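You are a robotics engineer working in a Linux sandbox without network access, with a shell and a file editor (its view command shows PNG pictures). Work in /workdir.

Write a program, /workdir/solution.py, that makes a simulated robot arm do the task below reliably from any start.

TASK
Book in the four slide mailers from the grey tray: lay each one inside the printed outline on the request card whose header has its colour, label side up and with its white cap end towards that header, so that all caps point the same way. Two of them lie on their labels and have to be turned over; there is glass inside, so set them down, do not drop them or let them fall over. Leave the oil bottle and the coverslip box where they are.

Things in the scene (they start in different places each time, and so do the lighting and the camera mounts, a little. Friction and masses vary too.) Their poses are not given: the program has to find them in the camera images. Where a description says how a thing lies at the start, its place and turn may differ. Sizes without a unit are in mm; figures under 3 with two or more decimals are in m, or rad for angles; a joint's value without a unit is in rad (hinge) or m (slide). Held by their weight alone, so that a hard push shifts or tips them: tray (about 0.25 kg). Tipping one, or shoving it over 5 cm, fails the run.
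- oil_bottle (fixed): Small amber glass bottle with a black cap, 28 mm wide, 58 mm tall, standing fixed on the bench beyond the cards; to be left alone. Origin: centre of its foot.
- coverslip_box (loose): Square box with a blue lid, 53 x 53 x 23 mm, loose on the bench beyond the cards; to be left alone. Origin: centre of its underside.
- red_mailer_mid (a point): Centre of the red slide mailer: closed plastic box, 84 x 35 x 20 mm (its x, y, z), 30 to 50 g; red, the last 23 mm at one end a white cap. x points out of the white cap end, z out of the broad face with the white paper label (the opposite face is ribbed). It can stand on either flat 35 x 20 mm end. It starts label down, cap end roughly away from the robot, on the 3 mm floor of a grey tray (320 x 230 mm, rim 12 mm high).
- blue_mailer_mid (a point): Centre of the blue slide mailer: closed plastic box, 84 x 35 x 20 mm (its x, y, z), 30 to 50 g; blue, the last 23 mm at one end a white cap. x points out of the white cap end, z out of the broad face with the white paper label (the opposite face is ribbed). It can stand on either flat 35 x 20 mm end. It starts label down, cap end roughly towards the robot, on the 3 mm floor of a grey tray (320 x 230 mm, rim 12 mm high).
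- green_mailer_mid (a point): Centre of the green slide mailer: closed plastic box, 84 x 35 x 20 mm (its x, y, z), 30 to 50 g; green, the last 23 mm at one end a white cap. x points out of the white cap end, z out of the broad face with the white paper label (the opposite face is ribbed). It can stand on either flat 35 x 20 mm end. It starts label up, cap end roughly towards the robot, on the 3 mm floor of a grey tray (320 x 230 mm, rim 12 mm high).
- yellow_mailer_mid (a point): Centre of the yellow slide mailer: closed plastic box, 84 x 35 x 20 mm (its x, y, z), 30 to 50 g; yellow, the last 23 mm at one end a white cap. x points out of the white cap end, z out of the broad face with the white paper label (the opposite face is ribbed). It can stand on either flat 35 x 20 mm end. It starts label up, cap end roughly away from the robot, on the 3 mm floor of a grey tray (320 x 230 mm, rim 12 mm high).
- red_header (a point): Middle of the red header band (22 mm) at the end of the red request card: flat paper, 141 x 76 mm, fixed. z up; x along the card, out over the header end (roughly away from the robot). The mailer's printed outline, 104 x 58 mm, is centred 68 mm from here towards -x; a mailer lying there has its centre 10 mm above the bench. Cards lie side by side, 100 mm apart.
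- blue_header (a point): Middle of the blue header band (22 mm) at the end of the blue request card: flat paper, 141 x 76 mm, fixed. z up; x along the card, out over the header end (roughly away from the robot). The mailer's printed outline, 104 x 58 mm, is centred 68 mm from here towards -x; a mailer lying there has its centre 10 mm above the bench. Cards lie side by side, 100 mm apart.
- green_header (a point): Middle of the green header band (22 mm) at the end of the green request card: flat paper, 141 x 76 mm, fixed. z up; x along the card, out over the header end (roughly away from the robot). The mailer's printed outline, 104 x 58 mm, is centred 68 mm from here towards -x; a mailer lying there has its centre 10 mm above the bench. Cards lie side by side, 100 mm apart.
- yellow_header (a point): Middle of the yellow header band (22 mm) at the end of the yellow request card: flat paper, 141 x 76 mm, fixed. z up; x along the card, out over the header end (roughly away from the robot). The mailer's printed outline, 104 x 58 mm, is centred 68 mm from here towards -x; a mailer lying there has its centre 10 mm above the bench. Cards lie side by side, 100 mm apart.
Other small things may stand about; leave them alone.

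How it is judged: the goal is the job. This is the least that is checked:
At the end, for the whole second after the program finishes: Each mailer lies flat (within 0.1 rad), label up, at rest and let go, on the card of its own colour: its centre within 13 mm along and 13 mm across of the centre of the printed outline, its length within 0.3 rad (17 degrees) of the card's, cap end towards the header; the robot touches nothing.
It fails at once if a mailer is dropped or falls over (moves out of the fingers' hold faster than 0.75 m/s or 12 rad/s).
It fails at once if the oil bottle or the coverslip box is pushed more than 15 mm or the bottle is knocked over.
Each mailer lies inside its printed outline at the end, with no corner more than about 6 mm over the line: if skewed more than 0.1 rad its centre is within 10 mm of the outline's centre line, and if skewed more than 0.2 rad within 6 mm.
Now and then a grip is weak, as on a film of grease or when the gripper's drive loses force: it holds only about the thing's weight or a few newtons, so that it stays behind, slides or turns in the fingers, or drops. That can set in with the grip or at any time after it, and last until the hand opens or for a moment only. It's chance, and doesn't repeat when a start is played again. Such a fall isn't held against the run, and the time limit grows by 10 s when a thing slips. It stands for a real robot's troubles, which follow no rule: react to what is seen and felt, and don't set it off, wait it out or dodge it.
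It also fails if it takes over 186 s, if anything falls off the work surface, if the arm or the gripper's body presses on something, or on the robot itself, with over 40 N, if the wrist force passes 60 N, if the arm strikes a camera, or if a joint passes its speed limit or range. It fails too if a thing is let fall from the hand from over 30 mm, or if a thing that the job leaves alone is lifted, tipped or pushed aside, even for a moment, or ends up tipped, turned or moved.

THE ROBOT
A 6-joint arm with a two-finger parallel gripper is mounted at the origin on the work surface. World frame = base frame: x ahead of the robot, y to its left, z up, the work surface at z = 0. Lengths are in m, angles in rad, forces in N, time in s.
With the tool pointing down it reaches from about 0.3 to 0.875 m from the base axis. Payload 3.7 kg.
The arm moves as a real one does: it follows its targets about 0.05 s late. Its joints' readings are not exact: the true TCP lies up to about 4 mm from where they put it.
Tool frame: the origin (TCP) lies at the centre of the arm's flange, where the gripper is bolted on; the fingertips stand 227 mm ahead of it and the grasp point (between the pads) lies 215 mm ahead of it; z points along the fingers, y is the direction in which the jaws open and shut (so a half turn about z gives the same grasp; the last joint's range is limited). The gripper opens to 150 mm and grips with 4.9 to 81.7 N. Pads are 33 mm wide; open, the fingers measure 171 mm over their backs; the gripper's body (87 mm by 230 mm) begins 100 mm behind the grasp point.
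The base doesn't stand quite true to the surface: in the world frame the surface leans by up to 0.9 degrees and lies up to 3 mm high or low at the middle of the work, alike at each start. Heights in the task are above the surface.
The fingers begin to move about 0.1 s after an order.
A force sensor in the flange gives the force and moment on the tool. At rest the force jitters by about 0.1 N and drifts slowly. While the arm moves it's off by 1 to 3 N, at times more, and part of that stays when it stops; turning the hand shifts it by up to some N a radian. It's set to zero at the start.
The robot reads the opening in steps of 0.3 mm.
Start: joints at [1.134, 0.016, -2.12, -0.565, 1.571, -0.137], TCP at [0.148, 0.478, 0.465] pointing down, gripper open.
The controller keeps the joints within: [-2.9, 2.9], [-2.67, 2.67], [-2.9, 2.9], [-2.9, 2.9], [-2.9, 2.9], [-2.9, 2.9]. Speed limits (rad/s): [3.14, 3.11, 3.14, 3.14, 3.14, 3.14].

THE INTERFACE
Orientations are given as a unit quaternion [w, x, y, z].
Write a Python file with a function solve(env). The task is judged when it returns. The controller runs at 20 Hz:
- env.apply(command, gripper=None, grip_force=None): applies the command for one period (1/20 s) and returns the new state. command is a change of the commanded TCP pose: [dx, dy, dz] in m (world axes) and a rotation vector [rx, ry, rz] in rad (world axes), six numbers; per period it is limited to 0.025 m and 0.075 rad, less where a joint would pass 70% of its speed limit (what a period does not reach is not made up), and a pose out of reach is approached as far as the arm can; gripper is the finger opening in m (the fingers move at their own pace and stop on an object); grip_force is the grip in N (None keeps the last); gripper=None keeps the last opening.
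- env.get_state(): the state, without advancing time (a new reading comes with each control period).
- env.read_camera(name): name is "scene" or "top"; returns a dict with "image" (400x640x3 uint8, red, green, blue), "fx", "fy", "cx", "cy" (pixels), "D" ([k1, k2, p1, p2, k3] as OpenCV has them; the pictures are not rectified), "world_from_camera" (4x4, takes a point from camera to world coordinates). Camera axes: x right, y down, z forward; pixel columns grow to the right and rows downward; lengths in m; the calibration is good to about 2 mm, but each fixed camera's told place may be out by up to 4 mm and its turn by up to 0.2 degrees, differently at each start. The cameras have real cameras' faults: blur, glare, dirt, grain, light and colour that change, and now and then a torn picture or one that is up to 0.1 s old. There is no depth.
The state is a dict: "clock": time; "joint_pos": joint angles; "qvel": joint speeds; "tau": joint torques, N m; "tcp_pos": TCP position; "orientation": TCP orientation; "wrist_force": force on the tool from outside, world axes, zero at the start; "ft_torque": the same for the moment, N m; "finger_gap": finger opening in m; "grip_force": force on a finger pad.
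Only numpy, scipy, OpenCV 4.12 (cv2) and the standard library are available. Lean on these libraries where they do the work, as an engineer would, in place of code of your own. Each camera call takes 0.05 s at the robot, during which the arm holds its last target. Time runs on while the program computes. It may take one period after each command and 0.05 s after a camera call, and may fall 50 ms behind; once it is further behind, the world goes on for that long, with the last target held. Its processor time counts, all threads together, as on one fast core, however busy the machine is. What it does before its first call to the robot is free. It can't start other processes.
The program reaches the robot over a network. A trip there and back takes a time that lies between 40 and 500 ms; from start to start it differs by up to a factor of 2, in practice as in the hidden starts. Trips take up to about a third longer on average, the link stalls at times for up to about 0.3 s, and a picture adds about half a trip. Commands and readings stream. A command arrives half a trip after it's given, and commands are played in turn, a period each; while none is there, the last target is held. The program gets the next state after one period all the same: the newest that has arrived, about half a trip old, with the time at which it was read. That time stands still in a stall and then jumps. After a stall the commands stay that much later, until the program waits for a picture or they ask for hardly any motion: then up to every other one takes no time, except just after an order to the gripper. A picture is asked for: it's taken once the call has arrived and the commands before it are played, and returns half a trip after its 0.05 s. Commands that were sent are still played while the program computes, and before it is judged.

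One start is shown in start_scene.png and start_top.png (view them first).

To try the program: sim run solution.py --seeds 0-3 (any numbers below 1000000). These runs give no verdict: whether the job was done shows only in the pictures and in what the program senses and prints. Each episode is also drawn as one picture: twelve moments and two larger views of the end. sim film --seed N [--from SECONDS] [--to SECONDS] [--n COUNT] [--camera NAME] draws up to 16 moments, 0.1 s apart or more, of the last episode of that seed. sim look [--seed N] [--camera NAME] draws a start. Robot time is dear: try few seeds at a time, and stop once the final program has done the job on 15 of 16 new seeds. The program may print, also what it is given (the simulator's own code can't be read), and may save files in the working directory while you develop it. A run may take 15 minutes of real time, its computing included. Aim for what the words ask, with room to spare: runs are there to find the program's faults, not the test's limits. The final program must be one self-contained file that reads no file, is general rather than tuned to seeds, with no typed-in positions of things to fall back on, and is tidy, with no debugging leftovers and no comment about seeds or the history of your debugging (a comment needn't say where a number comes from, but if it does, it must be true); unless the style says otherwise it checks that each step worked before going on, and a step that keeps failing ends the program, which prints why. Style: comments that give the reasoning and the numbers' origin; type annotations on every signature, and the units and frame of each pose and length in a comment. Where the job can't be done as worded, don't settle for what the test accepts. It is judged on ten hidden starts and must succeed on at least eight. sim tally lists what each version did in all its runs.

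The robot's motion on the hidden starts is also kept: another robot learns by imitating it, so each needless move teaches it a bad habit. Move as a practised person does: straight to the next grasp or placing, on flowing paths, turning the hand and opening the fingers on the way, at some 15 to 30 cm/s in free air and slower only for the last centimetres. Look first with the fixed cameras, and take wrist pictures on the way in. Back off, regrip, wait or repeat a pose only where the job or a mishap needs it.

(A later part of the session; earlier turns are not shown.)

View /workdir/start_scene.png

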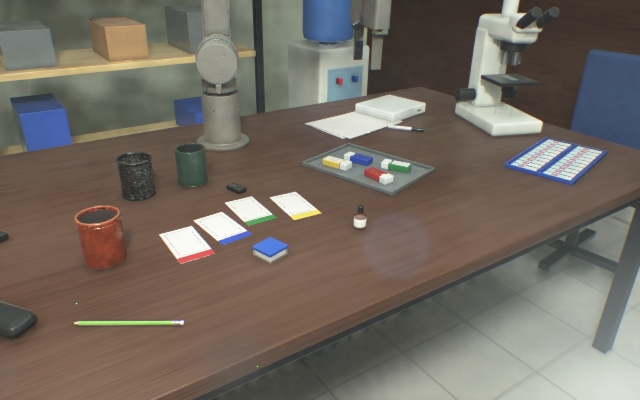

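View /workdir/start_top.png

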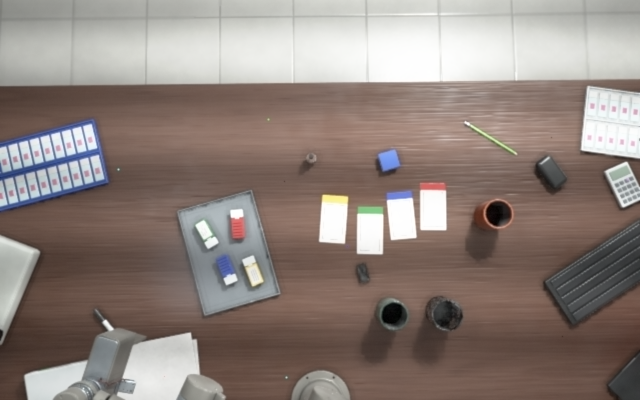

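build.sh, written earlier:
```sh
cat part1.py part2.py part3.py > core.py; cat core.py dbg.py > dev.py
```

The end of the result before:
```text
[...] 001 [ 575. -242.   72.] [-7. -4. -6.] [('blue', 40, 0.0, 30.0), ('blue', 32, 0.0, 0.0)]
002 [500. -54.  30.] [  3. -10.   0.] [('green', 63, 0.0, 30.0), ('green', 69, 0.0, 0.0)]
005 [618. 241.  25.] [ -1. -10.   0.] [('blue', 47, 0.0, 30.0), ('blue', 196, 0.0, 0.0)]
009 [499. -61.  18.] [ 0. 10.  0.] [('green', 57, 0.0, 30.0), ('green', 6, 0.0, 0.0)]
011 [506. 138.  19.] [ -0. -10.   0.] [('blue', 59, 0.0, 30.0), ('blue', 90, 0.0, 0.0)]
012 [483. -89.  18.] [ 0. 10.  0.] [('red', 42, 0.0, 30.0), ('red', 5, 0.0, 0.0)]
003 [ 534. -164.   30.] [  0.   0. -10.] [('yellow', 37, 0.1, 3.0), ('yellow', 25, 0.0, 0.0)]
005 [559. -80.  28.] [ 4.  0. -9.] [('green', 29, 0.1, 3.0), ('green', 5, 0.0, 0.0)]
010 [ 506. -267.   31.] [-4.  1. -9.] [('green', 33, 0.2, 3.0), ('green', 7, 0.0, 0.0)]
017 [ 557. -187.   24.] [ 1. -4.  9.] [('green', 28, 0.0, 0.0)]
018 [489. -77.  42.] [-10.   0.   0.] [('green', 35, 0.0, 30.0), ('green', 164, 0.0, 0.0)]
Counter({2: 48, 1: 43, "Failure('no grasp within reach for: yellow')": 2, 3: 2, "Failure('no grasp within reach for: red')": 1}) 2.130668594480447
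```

```bash
cd /workdir; ls; cat build.sh; wc -l part*.py; cat part1.py
```

```bash
cd /workdir; cat part2.py
```

```bash
cd /workdir; cat part3.py; cat dbg.py; cat trand.py; cat fault_put.py
```

```text
an.py
avg.py
build.sh
cal.py
core.py
data
dbg.py
dev.py
f1.py
f2.py
fault_put.py
fault_turn.py
ld.py
part1.py
part2.py
part3.py
pics
probe.py
probe2.py
probe3.py
start_scene.png
start_top.png
t3.py
t4.py
t5.py
th.py
tp.py
tplan.py
trand.py
v1.py
v2.py
v3.py
v4.py
cat part1.py part2.py part3.py > core.py; cat core.py dbg.py > dev.py
  525 part1.py
  584 part2.py
  368 part3.py
 1477 total
"""Book in four slide mailers: lay each on the request card of its colour, label up, cap to the header.

How it works
  * Seeing: the two fixed cameras give about 3 mm per pixel, so every thing is found by
    template search and then located to a fraction of a pixel by fitting a rendered model.
  * Handling: a mailer that lies label up is carried straight to its card. One that lies on
    its label is taken by its ends with the hand leaning 45 degrees, rolled a quarter turn
    onto its long side, taken again from the other lean, and rolled a second quarter turn on
    the way to its card. On its long side it stays up to a tilt of atan(20/35) = 30 degrees;
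    on its end it would fall at atan(20/84) = 13 degrees.
  * Every move is planned from where the mailer was last seen, so the same loop picks up
    after a slip.

Units and frames: metres, radians, newtons and seconds. A pose is a 4x4 matrix. Unless a
comment says otherwise, poses and points are in the bench frame: the robot's base frame,
tipped and shifted so that the bench top is z = 0. The hand frame has the tool's axes (z along
the fingers, y across the jaws) and its origin at the grasp point. A mailer's frame is at its
centre, x out of the cap, z out of the label.
"""
from __future__ import annotations

import functools
import itertools
from dataclasses import dataclass, replace
from typing import Any, Callable, Iterator, Sequence

import cv2
import numpy as np
from scipy.interpolate import PchipInterpolator
from scipy.optimize import least_squares, linprog
from scipy.spatial.transform import Rotation

Array = np.ndarray
UP = np.array([0.0, 0.0, 1.0])

# ---------------------------------------------------------------- the things (sizes in m, from the task)
MAILER_HALF = np.array([0.042, 0.0175, 0.010])
CAP_LENGTH = 0.023
CARD_HALF = np.array([0.0705, 0.038])
HEADER_LENGTH = 0.022
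OUTLINE_HALF = np.array([0.052, 0.029])
OUTLINE_X = CARD_HALF[0] - HEADER_LENGTH / 2 - 0.068  # outline's centre along the card, from the card's centre
TRAY_HALF = np.array([0.160, 0.115])
TRAY_FLOOR = 0.003
TRAY_RIM = 0.012
# How each mailer lies at the start: (label up, cap away from the robot).
START_LIE = {"red": (False, True), "blue": (False, False), "green": (True, False), "yellow": (True, True)}

# Read off the pictures: the label's extent on the mailer (m, mailer frame), the rim's width
# (m), and typical colours (RGB) in a picture scaled so that the bench has a brightness of 0.4.
LABEL_X = (-0.040, 0.0155)
LABEL_HALF_WIDTH = 0.0157
RIM_WIDTH = 0.003
COLOURS = {"red": (0.76, 0.36, 0.36), "blue": (0.36, 0.43, 0.74),
           "green": (0.36, 0.62, 0.39), "yellow": (0.87, 0.79, 0.42)}
WHITE = (0.87, 0.87, 0.87)
TRAY_GREY = (0.58, 0.59, 0.61)
BENCH_BROWN = (0.49, 0.37, 0.33)

# Calibration of this arm (m), from where mailers were seen and felt after being carried and rolled:
# the fingers reach 1 mm farther than the readings say, and the arm 3 mm less far out from its base.
FINGER_EXCESS, REACH_SHORTFALL = 0.001, 0.003
# The bench top in the base frame, z = a + b x + c y (m). It is the same at each start; this is
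# the plane through nine fingertip touches, which it fits to 0.6 mm.
BENCH_PLANE = (-0.0081 - FINGER_EXCESS, 0.01275, -0.0017)
# The part of the bench that is searched, (x, y) from and to, in m: the arm's reach in front of it.
WORK_AREA = np.array([[0.24, -0.58], [0.90, 0.58]])
CELL = 0.003  # m per pixel of the search maps, about what the cameras resolve


class Failure(Exception):
    """A step that cannot be done, or that keeps failing."""


# ---------------------------------------------------------------- poses
def make_pose(rotation: Array, position: Sequence[float] | Array) -> Array:
    """The 4x4 pose with this rotation matrix and position (m)."""
    pose = np.eye(4)
    pose[:3, :3], pose[:3, 3] = rotation, position
    return pose


def turn(axis: Sequence[float] | Array, angle: float = 1.0) -> Array:
    """The rotation matrix of the rotation vector axis * angle (rad)."""
    return cv2.Rodrigues(np.asarray(axis, float) * angle)[0]


def rotation_vector(rotation: Array) -> Array:
    """The rotation vector (rad) of a rotation matrix."""
    return Rotation.from_matrix(rotation).as_rotvec()


def transform(pose: Array, points: Array) -> Array:
    """Points (..., 3), in m, taken from the pose's own frame to the frame it is given in."""
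    return points @ pose[:3, :3].T + pose[:3, 3]


def nudged(pose: Array, change: Array) -> Array:
    """The pose shifted by change[:3] (m) and turned about its origin by change[3:] (rad), in bench axes."""
    return make_pose(turn(change[3:]) @ pose[:3, :3], pose[:3, 3] + change[:3])


def box_corners(low: Sequence[float] | Array, high: Sequence[float] | Array) -> Array:
    """The eight corners (m) of an axis-parallel box."""
    return np.array(list(itertools.product(*zip(low, high))))


def half_height(rotation: Array) -> float:
    """How far (m) a mailer with this rotation reaches below its centre."""
    return float(np.abs(rotation[2]) @ MAILER_HALF)


WORLD_FROM_BENCH = make_pose(turn([BENCH_PLANE[2], -BENCH_PLANE[1], 0.0]), [0.0, 0.0, BENCH_PLANE[0]])
BENCH_FROM_WORLD = np.linalg.inv(WORLD_FROM_BENCH)
MAILER_CORNERS = box_corners(-MAILER_HALF, MAILER_HALF)
LABEL_UP, LABEL_DOWN = np.eye(3), turn([1, 0, 0], np.pi)
# The six faces a mailer can rest on, as rotations with no yaw.
RESTING = [LABEL_UP, LABEL_DOWN] + [turn(axis, sign * np.pi / 2) for axis in np.eye(3)[:2] for sign in (1, -1)]


# ---------------------------------------------------------------- models of what the cameras see
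@dataclass
class Shape:
    """A convex thing as flat patches of one colour each."""
    quads: Array    # (n, 4, 3) corners in the thing's frame (m), anticlockwise seen from outside
    colours: Array  # (n, 3) typical RGB
    under: Array    # (n,) the patch that this one is printed on, or -1


def box_face(low: Sequence[float], high: Sequence[float], axis: int, sign: int) -> Array:
    """Corners (m) of the box's face whose outward normal is sign * axis."""
    u, v = (axis + 1) % 3, (axis + 2) % 3
    quad = np.full((4, 3), high[axis] if sign > 0 else low[axis], float)
    quad[:, u] = low[u], high[u], high[u], low[u]
    quad[:, v] = low[v], low[v], high[v], high[v]
    return quad[::sign]


def make_shape(patches: list[tuple[Array, Sequence[float], int]]) -> Shape:
    """A shape from (quad, colour, patch under it) triples."""
    return Shape(*(np.array(column) for column in zip(*patches)))


def mailer_shape(name: str) -> Shape:
    """The mailer of this colour, in the mailer frame."""
    x, y, z = MAILER_HALF
    sides = [(2, 1), (2, -1), (1, 1), (1, -1)]
    body = [(box_face((-x, -y, -z), (x - CAP_LENGTH, y, z), *face), COLOURS[name], -1) for face in sides + [(0, -1)]]
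    cap = [(box_face((x - CAP_LENGTH, -y, -z), (x, y, z), *face), WHITE, -1) for face in sides + [(0, 1)]]
    label = box_face((LABEL_X[0], -LABEL_HALF_WIDTH, z), (LABEL_X[1], LABEL_HALF_WIDTH, z), 2, 1)
    return make_shape(body + cap + [(label, WHITE, 0)])


def card_shape(name: str) -> Shape:
    """The card of this colour: origin at its centre, x towards the header."""
    x, y = CARD_HALF
    return make_shape([(box_face((-x, -y, 0), (x - HEADER_LENGTH, y, 0), 2, 1), WHITE, -1),
                       (box_face((x - HEADER_LENGTH, -y, 0), (x, y, 0), 2, 1), COLOURS[name], -1)])


def tray_shape() -> Shape:
    """The tray, origin under its centre: a box with its opening and the inner walls drawn on top."""
    walls = [(0, 1), (0, -1), (1, 1), (1, -1)]
    outer = (*-TRAY_HALF, 0.0), (*TRAY_HALF, TRAY_RIM)
    inner = (*(RIM_WIDTH - TRAY_HALF), TRAY_FLOOR), (*(TRAY_HALF - RIM_WIDTH), TRAY_RIM)
    return make_shape([(box_face(*outer, 2, 1), TRAY_GREY, -1), (box_face(*inner, 2, 1), TRAY_GREY, 0)]
                      + [(box_face(*inner, *wall)[::-1], TRAY_GREY, 1) for wall in walls]
                      + [(box_face(*outer, *wall), TRAY_GREY, -1) for wall in walls])


MAILER_SHAPES = {name: mailer_shape(name) for name in COLOURS}
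TRAY_SHAPE = tray_shape()


@dataclass
class View:
    """One picture and the camera that took it."""
    image: Array                   # float32 RGB, lens distortion removed
    lens: Array                    # 3x3, camera frame to pixels
    camera: Array                  # the camera's pose
    free: Array                    # uint8, 0 where something else hides the thing looked for
    backdrop: Array | None = None  # the same view with no mailers in it

    def project(self, points: Array) -> Array:
        """Pixels (..., 2) of points (..., 3) given in m."""
        rays = (points - self.camera[:3, 3]) @ self.camera[:3, :3] @ self.lens.T
        return rays[..., :2] / rays[..., 2:]

    def region(self, points: Array, margin: int) -> Array:
        """Mask of the convex outline of the points (m), grown by margin pixels."""
        mask = np.zeros(self.free.shape, np.uint8)
        hull = cv2.convexHull(np.round(self.project(points.reshape(-1, 3))).astype(np.int32))
        cv2.fillConvexPoly(mask, hull, 1)
        cv2.polylines(mask, [hull], True, 1, max(1, 2 * margin))
        return mask

    def without(self, solids: Sequence[Array], margin: int) -> View:
        """This view with the outlines of convex solids (corner points, m) masked out."""
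        free = self.free.copy()
        for corners in solids:
            free[self.region(corners, margin) > 0] = 0
        return replace(self, free=free)

    def overhead(self, area: Array, height: float) -> View:
        """The picture redrawn as a map of the level plane at this height (m); columns are x, rows y."""
        origin = np.array([*area[0], height])
        basis = np.column_stack([[CELL, 0, 0], [0, CELL, 0], origin - self.camera[:3, 3]])
        warp = self.lens @ self.camera[:3, :3].T @ basis
        size = tuple(int(n) for n in (area[1] - area[0]) / CELL)
        image = cv2.warpPerspective(self.image, warp, size, flags=cv2.INTER_LINEAR | cv2.WARP_INVERSE_MAP,
                                    borderMode=cv2.BORDER_REPLICATE)
        return View(image, np.linalg.inv(warp) @ self.lens, self.camera, np.ones(image.shape[:2], np.uint8))


def make_view(frames: Sequence[dict[str, Any]]) -> View:
    """One view from a camera's frames: levelled for exposure, then the median against grain and tears."""
    first = frames[0]
    lens = np.array([[first["fx"], 0, first["cx"]], [0, first["fy"], first["cy"]], [0, 0, 1.0]])
    view = View(first["image"], lens, BENCH_FROM_WORLD @ first["world_from_camera"],
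                np.ones(first["image"].shape[:2], np.uint8))
    bench = view.region(box_corners((*WORK_AREA[0], 0), (*WORK_AREA[1], 0)), 0)[::4, ::4] > 0
    images = []
    for frame in frames:
        image = cv2.undistort(frame["image"], lens, frame["D"]) if np.any(frame["D"]) else frame["image"]
        level = max(float(np.median(image[::4, ::4][bench].mean(axis=1))), 1.0)
        images.append(image.astype(np.float32) * np.float32(0.4 / level))
    return replace(view, image=images[0] if len(images) == 1 else np.median(images, axis=0))


def facing(shape: Shape, pose: Array, view: View) -> tuple[Array, Array]:
    """Which patches face the camera, and each patch's typical colour in this pose."""
    quads = transform(pose, shape.quads)
    normals = np.cross(quads[:, 1] - quads[:, 0], quads[:, 2] - quads[:, 1])
    normals /= np.linalg.norm(normals, axis=1, keepdims=True)
    seen = np.sum(normals * (view.camera[:3, 3] - quads[:, 0]), axis=1) > 0
    # The light comes from above: upright faces look about 0.6 times as bright as level ones.
    return seen, shape.colours * (0.6 + 0.4 * normals[:, 2:])


def coverage(shape: Shape, pose: Array, view: View, seen: Array, pixels: Array, blur: float) -> Array:
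    """Share (patch, pixel) of each pixel that each seen patch covers; blur is in pixels."""
    corners = view.project(transform(pose, shape.quads[seen]))
    edges = np.roll(corners, -1, axis=1) - corners
    inward = edges[..., ::-1] * (1, -1) / (np.linalg.norm(edges, axis=2, keepdims=True) + 1e-9)
    inward *= np.sign(np.linalg.det(view.lens))
    side = np.tanh((inward @ pixels.T - np.sum(inward * corners, axis=2, keepdims=True)) / blur)
    # A blurred quad is the product of two blurred strips, which stays true for thin ones.
    cover = np.maximum(side[:, 0] + side[:, 2], 0) * np.maximum(side[:, 1] + side[:, 3], 0) / 4
    rows = np.cumsum(seen) - 1
    for patch in np.flatnonzero(seen & (shape.under >= 0)):
        cover[rows[shape.under[patch]]] -= cover[rows[patch]]
    return cover


# ---------------------------------------------------------------- finding things
BLUR = 1.0  # pixels; the width of an edge in these cameras' pictures
# Brightness and two colour differences. Brightness counts less, as glare and shadows change it most.
FEATURES = np.array([[0.15, 0.15, 0.15], [0.7, -0.7, 0.0], [0.4, 0.4, -0.8]], np.float32)


def search(shape: Shape, rotations: Sequence[Array], height: float, views: Sequence[View], area: Array,
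           ground: Sequence[float], slack: int) -> tuple[float, list[Array]]:
    """The best match of the shape in an area ((x, y) from and to, m): its score and each view's pose.

    The shape's origin is at `height` (m), on a ground of the given colour. The cameras may
    disagree by `slack` cells to either side.
    """
    reach = np.linalg.norm(shape.quads, axis=2).max() + 0.035
    middle = np.array([*area.mean(axis=0), height])
    maps = [view.overhead(area + [[-reach], [reach]], height) for view in views]
    features = [cv2.transform(chart.image, FEATURES) for chart in maps]
    columns, rows = ((area[1] - area[0]) / CELL).astype(int)
    spread = np.ones((2 * slack + 1,) * 2, np.uint8)
    best: tuple[float, list[Array]] = (-np.inf, [])
    for rotation in rotations:
        pose, scores = make_pose(rotation, middle), []
        for chart, feature in zip(maps, features):
            centre = chart.project(middle)
            outline = chart.project(transform(pose, shape.quads.reshape(-1, 3))) - centre
            low, high = np.floor(outline.min(axis=0) - 3).astype(int), np.ceil(outline.max(axis=0) + 3).astype(int)
            grid = np.stack(np.meshgrid(np.arange(low[0], high[0]), np.arange(low[1], high[1])), axis=-1)
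            seen, colours = facing(shape, pose, chart)
            cover = coverage(shape, pose, chart, seen, grid.reshape(-1, 2) + centre, BLUR)
            template = (cover.T @ (colours[seen] - ground) @ FEATURES.T).reshape(*grid.shape[:2], 3)
            x, y = np.maximum(low + round(reach / CELL), 0)
            window = feature[y:y + rows + grid.shape[0] - 1, x:x + columns + grid.shape[1] - 1]
            match = cv2.matchTemplate(window, template.astype(np.float32), cv2.TM_CCOEFF_NORMED)
            # The fourth power lets one clear view outvote one that glare has washed out.
            scores.append(np.maximum(cv2.resize(match, (columns, rows)), 0) ** 4)
        _, score, _, (x, y) = cv2.minMaxLoc(sum(cv2.dilate(s, spread) for s in scores) / len(scores))
        if score > best[0]:
            x0, y0 = max(x - slack, 0), max(y - slack, 0)
            peaks = [np.add(cv2.minMaxLoc(s[y0:y + slack + 1, x0:x + slack + 1])[3], (x0, y0)) for s in scores]
            best = score, [make_pose(rotation, [*(area[0] + CELL * peak), height]) for peak in peaks]
    return best


class Patch:
    """The pixels of one view round a thing, to be explained by a rendering of it.

    Each patch's colour and the ground's colour and gradient are solved for by linear least
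    squares, so the light and the camera's exposure do not have to be known.
    """

    def __init__(self, shape: Shape, pose: Array, view: View, margin: int) -> None:
        self.shape, self.view = shape, view
        outline = view.region(transform(pose, shape.quads), margin)
        found = cv2.findNonZero(outline & view.free)
        self.pixels = np.zeros((0, 2), int) if found is None else found[:, 0]
        self.share = len(self.pixels) / max(cv2.countNonZero(outline), 1)
        x, y = self.pixels.T
        self.observed = view.image[y, x].astype(float)
        self.seen, self.colours = facing(shape, pose, view)
        ramp = (self.pixels - view.project(pose[:3, 3])).T / 20
        backdrop = [] if view.backdrop is None else list(view.backdrop[y, x].T)
        self.ground = np.array([np.ones(len(x)), *ramp, *backdrop])
        self.weight = np.ones((len(x), 1))

    def misfit(self, pose: Array, blur: float = BLUR) -> Array:
        """Colour residuals (pixel, 3) of the best painting of the thing at this pose."""
        cover = coverage(self.shape, pose, self.view, self.seen, self.pixels, blur)
        basis = np.vstack([cover, self.ground * (1 - cover.sum(axis=0))]).T
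        weighted = basis * self.weight ** 2
        # A pull of a tenth of a pixel's weight towards the typical colours settles hidden patches.
        ridge = 0.1 * np.mean(self.weight ** 2)
        typical = np.vstack([self.colours[self.seen], np.zeros((len(self.ground), 3))])
        paint = np.linalg.solve(weighted.T @ basis + ridge * np.eye(len(typical)),
                                weighted.T @ self.observed + ridge * typical)
        return self.observed - basis @ paint

    def reweigh(self, pose: Array, blur: float) -> None:
        """Weigh the pixels by the noise, and less where glare, shadows or neighbours do not fit."""
        error = np.linalg.norm(self.misfit(pose, blur), axis=1, keepdims=True)
        scale = max(float(np.sqrt(np.mean(error ** 2))), 0.03)
        self.weight = 1 / scale / np.sqrt(1 + (error / (2 * scale)) ** 2)

    def likeness(self, pose: Array) -> tuple[float, float]:
        """Correlation (-1 to 1) of what is new in the picture with the thing in its typical colours, and its strength.

        What the backdrop shows as well, such as the coverslip box's blue lid, counts for nothing.
        """
        cover = coverage(self.shape, pose, self.view, self.seen, self.pixels, BLUR)
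        inside = cover.sum(axis=0)[:, None]
        ring = (1 - inside) ** 4 + 1e-6
        ground = np.ones_like(self.observed) if self.view.backdrop is None else self.ground[3:].T + 0.01
        ground = ground * np.sum(ring * self.observed, axis=0) / np.sum(ring * ground, axis=0)
        thing = cover.T @ self.colours[self.seen]
        thing *= np.sum(inside ** 4 * self.observed) / (np.sum(inside ** 4 * thing) + 1e-9)  # the light on it
        a, b = ((new - new.mean(axis=0)) @ FEATURES.T for new in (thing - inside * ground, self.observed - ground))
        size = float(np.linalg.norm(b))
        return float(np.sum(a * b) / (np.linalg.norm(a) * size + 1e-9)), size / (float(self.observed.mean()) + 0.01)


@dataclass
class Fit:
    """A fitted pose and how far it can be trusted."""
    pose: Array
    information: Array  # inverse covariance of the fitted freedoms
    likeness: float     # see Patch.likeness; 0 if the thing was hidden


# A freedom is a column of (shift in m, turn in rad), bench axes. These are those of a thing that lies on the bench.
SLIDING = np.eye(6)[:, [0, 1, 5]]
# Blur makes neighbouring pixels share their errors, so a fit holds about this share of the information it seems to.
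INDEPENDENT_SHARE = 0.1
MIN_LIKENESS = 0.6  # a clear view of the right thing gives 0.65 to 0.98, an empty card 0.2 at most


def fit(shape: Shape, pose: Array, views: Sequence[View], freedoms: Array = SLIDING,
        blurs: Sequence[float] = (1.6 * BLUR, BLUR)) -> Fit:
    """Refine a pose that is right to a few pixels, first with softer edges for a wider catch."""
    unit = 1 / np.linalg.norm(freedoms * np.array([1e3] * 3 + [40] * 3)[:, None], axis=0)  # about 1 mm of motion
    for blur in blurs:
        patches = [Patch(shape, pose, view, margin=round(1 + 2 * blur)) for view in views]
        patches = [patch for patch in patches if patch.share > 0.35]
        if not patches:
            return Fit(pose, np.zeros((len(unit),) * 2), 0.0)
        for patch in patches:
            patch.reweigh(pose, blur)

        def residuals(step: Array) -> Array:
            moved = nudged(pose, freedoms @ (step * unit))
            # The step itself is a weak prior that keeps an unobserved freedom where it is.
            return np.concatenate([(p.misfit(moved, blur) * p.weight).ravel() for p in patches] + [step / 3])

        result = least_squares(residuals, np.zeros(len(unit)), x_scale=3.0, ftol=2e-3, xtol=1e-2, max_nfev=7)
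        pose = nudged(pose, freedoms @ (result.x * unit))
    information = INDEPENDENT_SHARE * result.jac.T @ result.jac / np.outer(unit, unit)
    # A view that glare has washed out shows nothing new, and so has little say.
    likeness, strength = np.transpose([patch.likeness(pose) for patch in patches])
    return Fit(pose, information, float(np.average(likeness, weights=strength + 1e-9)))


def pose_difference(pose: Array, other: Array) -> Array:
    """The change (m, rad; bench axes) that takes `other` to `pose`."""
    return np.r_[pose[:3, 3] - other[:3, 3], rotation_vector(pose[:3, :3] @ other[:3, :3].T)]


def reconcile(views: Sequence[View], fits: dict[str, list[Fit]]) -> tuple[list[Array], dict[str, Array]]:
    """Correct the cameras' told poses so that they agree: the camera poses and each thing's pose."""
    # Standard deviations (m, rad) of a told camera pose: about half the task's limits of 4 mm and 0.2 degrees,
    # the place with the 2 mm of the calibration added.
    prior = np.array([0.0025] * 3 + [0.0015] * 3)
    starts = {name: max(pair, key=lambda f: f.likeness).pose for name, pair in fits.items()}

    def unpack(x: Array) -> tuple[list[Array], dict[str, Array]]:
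        cameras = [nudged(view.camera, x[6 * i:6 * i + 6] * prior) for i, view in enumerate(views)]
        steps = x[6 * len(views):].reshape(-1, 3) * (0.001, 0.001, 0.02)
        return cameras, {name: nudged(pose, SLIDING @ step) for (name, pose), step in zip(starts.items(), steps)}

    # No fit is trusted beyond 0.5 mm and 0.01 rad, as shadows and glare bias it by about that much.
    floor = np.diag([0.0005, 0.0005, 0.01]) ** 2
    sightings = [(name, i, f.pose, np.linalg.cholesky(np.linalg.inv(np.linalg.inv(f.information) + floor)).T)
                 for name, pair in fits.items() for i, f in enumerate(pair) if f.likeness > MIN_LIKENESS]

    def residuals(x: Array) -> Array:
        cameras, poses = unpack(x)
        errors = [x[:6 * len(views)]]
        for name, i, seen, root in sightings:
            # The ray through the thing as fitted, cast again from the corrected camera.
            change = cameras[i][:3, :3] @ views[i].camera[:3, :3].T
            ray = change @ (seen[:3, 3] - views[i].camera[:3, 3])
            point = cameras[i][:3, 3] + ray * (seen[2, 3] - cameras[i][2, 3]) / ray[2]
            apart = change @ seen[:3, :3] @ poses[name][:3, :3].T
            errors.append(root @ np.r_[(point - poses[name][:3, 3])[:2], np.arctan2(apart[1, 0], apart[0, 0])])
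        return np.concatenate(errors)

    start = np.zeros(6 * len(views) + 3 * len(fits))
    rough = least_squares(residuals, start, ftol=1e-3).x
    return unpack(least_squares(residuals, rough, loss="cauchy", f_scale=2.5, ftol=1e-3).x)


def yawed(rotation: Array, limit: float, step: float, about: float = 0.0) -> list[Array]:
    """The rotation turned about the vertical by every step (rad) within `limit` of `about`."""
    count = int(limit / step + 1e-6)
    return [turn(UP, about + step * i) @ rotation for i in range(-count, count + 1)]


def around(point: Array, reach: float | Array) -> Array:
    """The area ((x, y) from and to, m) within reach of a point."""
    return np.array([point[:2] - reach, point[:2] + reach])


@dataclass
class Layout:
    """What stays put, as poses in the bench frame."""
    cards: dict[str, Array]
    tray: Array

    def floor(self, points: Array) -> Array:
        """Height (m) of the tray's floor or the bench under points (..., 3)."""
        local = (points[..., :2] - self.tray[:2, 3]) @ self.tray[:2, :2]
        return TRAY_FLOOR * np.all(np.abs(local) < TRAY_HALF, axis=-1)

    def outline(self, name: str) -> Array:
        """Pose of a mailer that lies centred in its card's outline."""
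        return self.cards[name] @ make_pose(np.eye(3), [OUTLINE_X, 0.0, MAILER_HALF[2]])

    def margin(self, name: str, pose: Array) -> float:
        """How far (m) inside its outline's line the mailer lies; -inf unless it is flat, label up, cap forward."""
        local = np.linalg.inv(self.outline(name)) @ pose
        if local[0, 0] < np.cos(0.2) or local[2, 2] < np.cos(0.08) or local[2, 3] > 0.005:
            return -np.inf
        return float(np.min(OUTLINE_HALF - np.abs(transform(local, MAILER_CORNERS)[:, :2])))


def survey(views: list[View]) -> tuple[list[View], Layout, dict[str, Array]]:
    """Find everything as it starts: the views with corrected cameras, the layout and the mailers' poses."""
    slack = 3  # cells: the cameras' told poses can put a thing up to about 18 mm apart
    shapes = {f"{name} card": card_shape(name) for name in COLOURS}
    rough = {name: search(shape, yawed(np.eye(3), 0.15, 0.15), 0.0, views, WORK_AREA, BENCH_BROWN, slack)[1]
             for name, shape in shapes.items()}
    tray = search(TRAY_SHAPE, yawed(np.eye(3), 0.9, 0.15), 0.0, views, WORK_AREA, BENCH_BROWN, slack)[1][0]
    trays = search(TRAY_SHAPE, yawed(tray[:3, :3], 0.09, 0.03), 0.0, views, around(tray[:3, 3], 0.03),
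                   BENCH_BROWN, slack)[1]
    for name, (label_up, cap_away) in START_LIE.items():
        rotations = yawed(LABEL_UP if label_up else LABEL_DOWN, 1.2, 0.2, 0.0 if cap_away else np.pi)
        shapes[f"{name} mailer"] = MAILER_SHAPES[name]
        rough[f"{name} mailer"] = search(MAILER_SHAPES[name], rotations, TRAY_FLOOR + MAILER_HALF[2], views,
                                         around(tray[:3, 3], TRAY_HALF[0] - MAILER_HALF[1]), TRAY_GREY, slack)[1]

    fits: dict[str, list[Fit]] = {name: [] for name in shapes}
    for (name, shape), (i, view) in itertools.product(shapes.items(), enumerate(views)):
        neighbours = [transform(rough[other][i], shapes[other].quads) for other in shapes if other != name]
        if "card" in name:  # the tray can stand on a card's edge
            neighbours.append(transform(trays[i], TRAY_SHAPE.quads))
        fits[name].append(fit(shape, rough[name][i], [view.without(neighbours, 1)]))
    for name, pair in fits.items():
        if max(f.likeness for f in pair) < MIN_LIKENESS:
            raise Failure(f"cannot find the {name} in the pictures")

    cameras, poses = reconcile(views, fits)
    for (name, pose), (other, other_pose) in itertools.combinations(poses.items(), 2):
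        if np.linalg.norm(pose[:3, 3] - other_pose[:3, 3]) < 2 * MAILER_HALF[1]:
            raise Failure(f"cannot tell the {name} from the {other}")
    views = [replace(view, camera=camera) for view, camera in zip(views, cameras)]
    solids = [transform(pose, shapes[name].quads) for name, pose in poses.items()]
    tray_fit = fit(TRAY_SHAPE, trays[0], [view.without(solids, 1) for view in views], blurs=(2 * BLUR, BLUR))
    if tray_fit.likeness < MIN_LIKENESS:
        raise Failure("cannot find the tray in the pictures")
    layout = Layout({name: poses[f"{name} card"] for name in COLOURS}, tray_fit.pose)
    return views, layout, {name: poses[f"{name} mailer"] for name in COLOURS}


def with_backdrop(view: View, tray: Array, mailers: Sequence[Array]) -> View:
    """The view with a backdrop: itself, with the mailers and their near shadows painted out (all given as poses)."""
    keep = view.without([transform(pose, MAILER_CORNERS) for pose in mailers], 3).free > 0
    floor = view.region(transform(tray, box_corners((*(0.008 - TRAY_HALF), TRAY_FLOOR), (*(TRAY_HALF - 0.008), TRAY_FLOOR))), 0) > 0
    backdrop = view.image.copy()
    # The tray's floor is filled from the floor only, so that the bench's brown does not bleed into it.
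    for zone in (floor, ~floor):
        known = (keep & zone).astype(np.float32)
        total, weight = (cv2.blur(cv2.blur(values, (21, 21)), (21, 21)) for values in (view.image * known[..., None], known))
        backdrop[zone & ~keep] = total[zone & ~keep] / np.maximum(weight[zone & ~keep], 1e-6)[:, None]
    return replace(view, backdrop=backdrop)


def only_changes(view: View) -> View:
    """The view with all that is as in the backdrop, or masked, painted in the tray's grey."""
    change = cv2.GaussianBlur(np.log((view.image + 0.05) / (view.backdrop + 0.05)), (0, 0), 0.8)
    # Changes of light and broad shadows are what is left after a median much wider than a mailer.
    coarse = cv2.resize(np.clip(128 + 100 * change, 0, 255).astype(np.uint8), None, fx=0.25, fy=0.25)
    change -= (cv2.resize(cv2.medianBlur(coarse, 15), change.shape[1::-1]).astype(np.float32) - 128) / 100
    alpha = (np.clip(np.abs(change).max(axis=2) / 0.1 - 0.7, 0, 1) * view.free)[..., None]
    return replace(view, image=(alpha * view.image + (1 - alpha) * TRAY_GREY).astype(np.float32))
```

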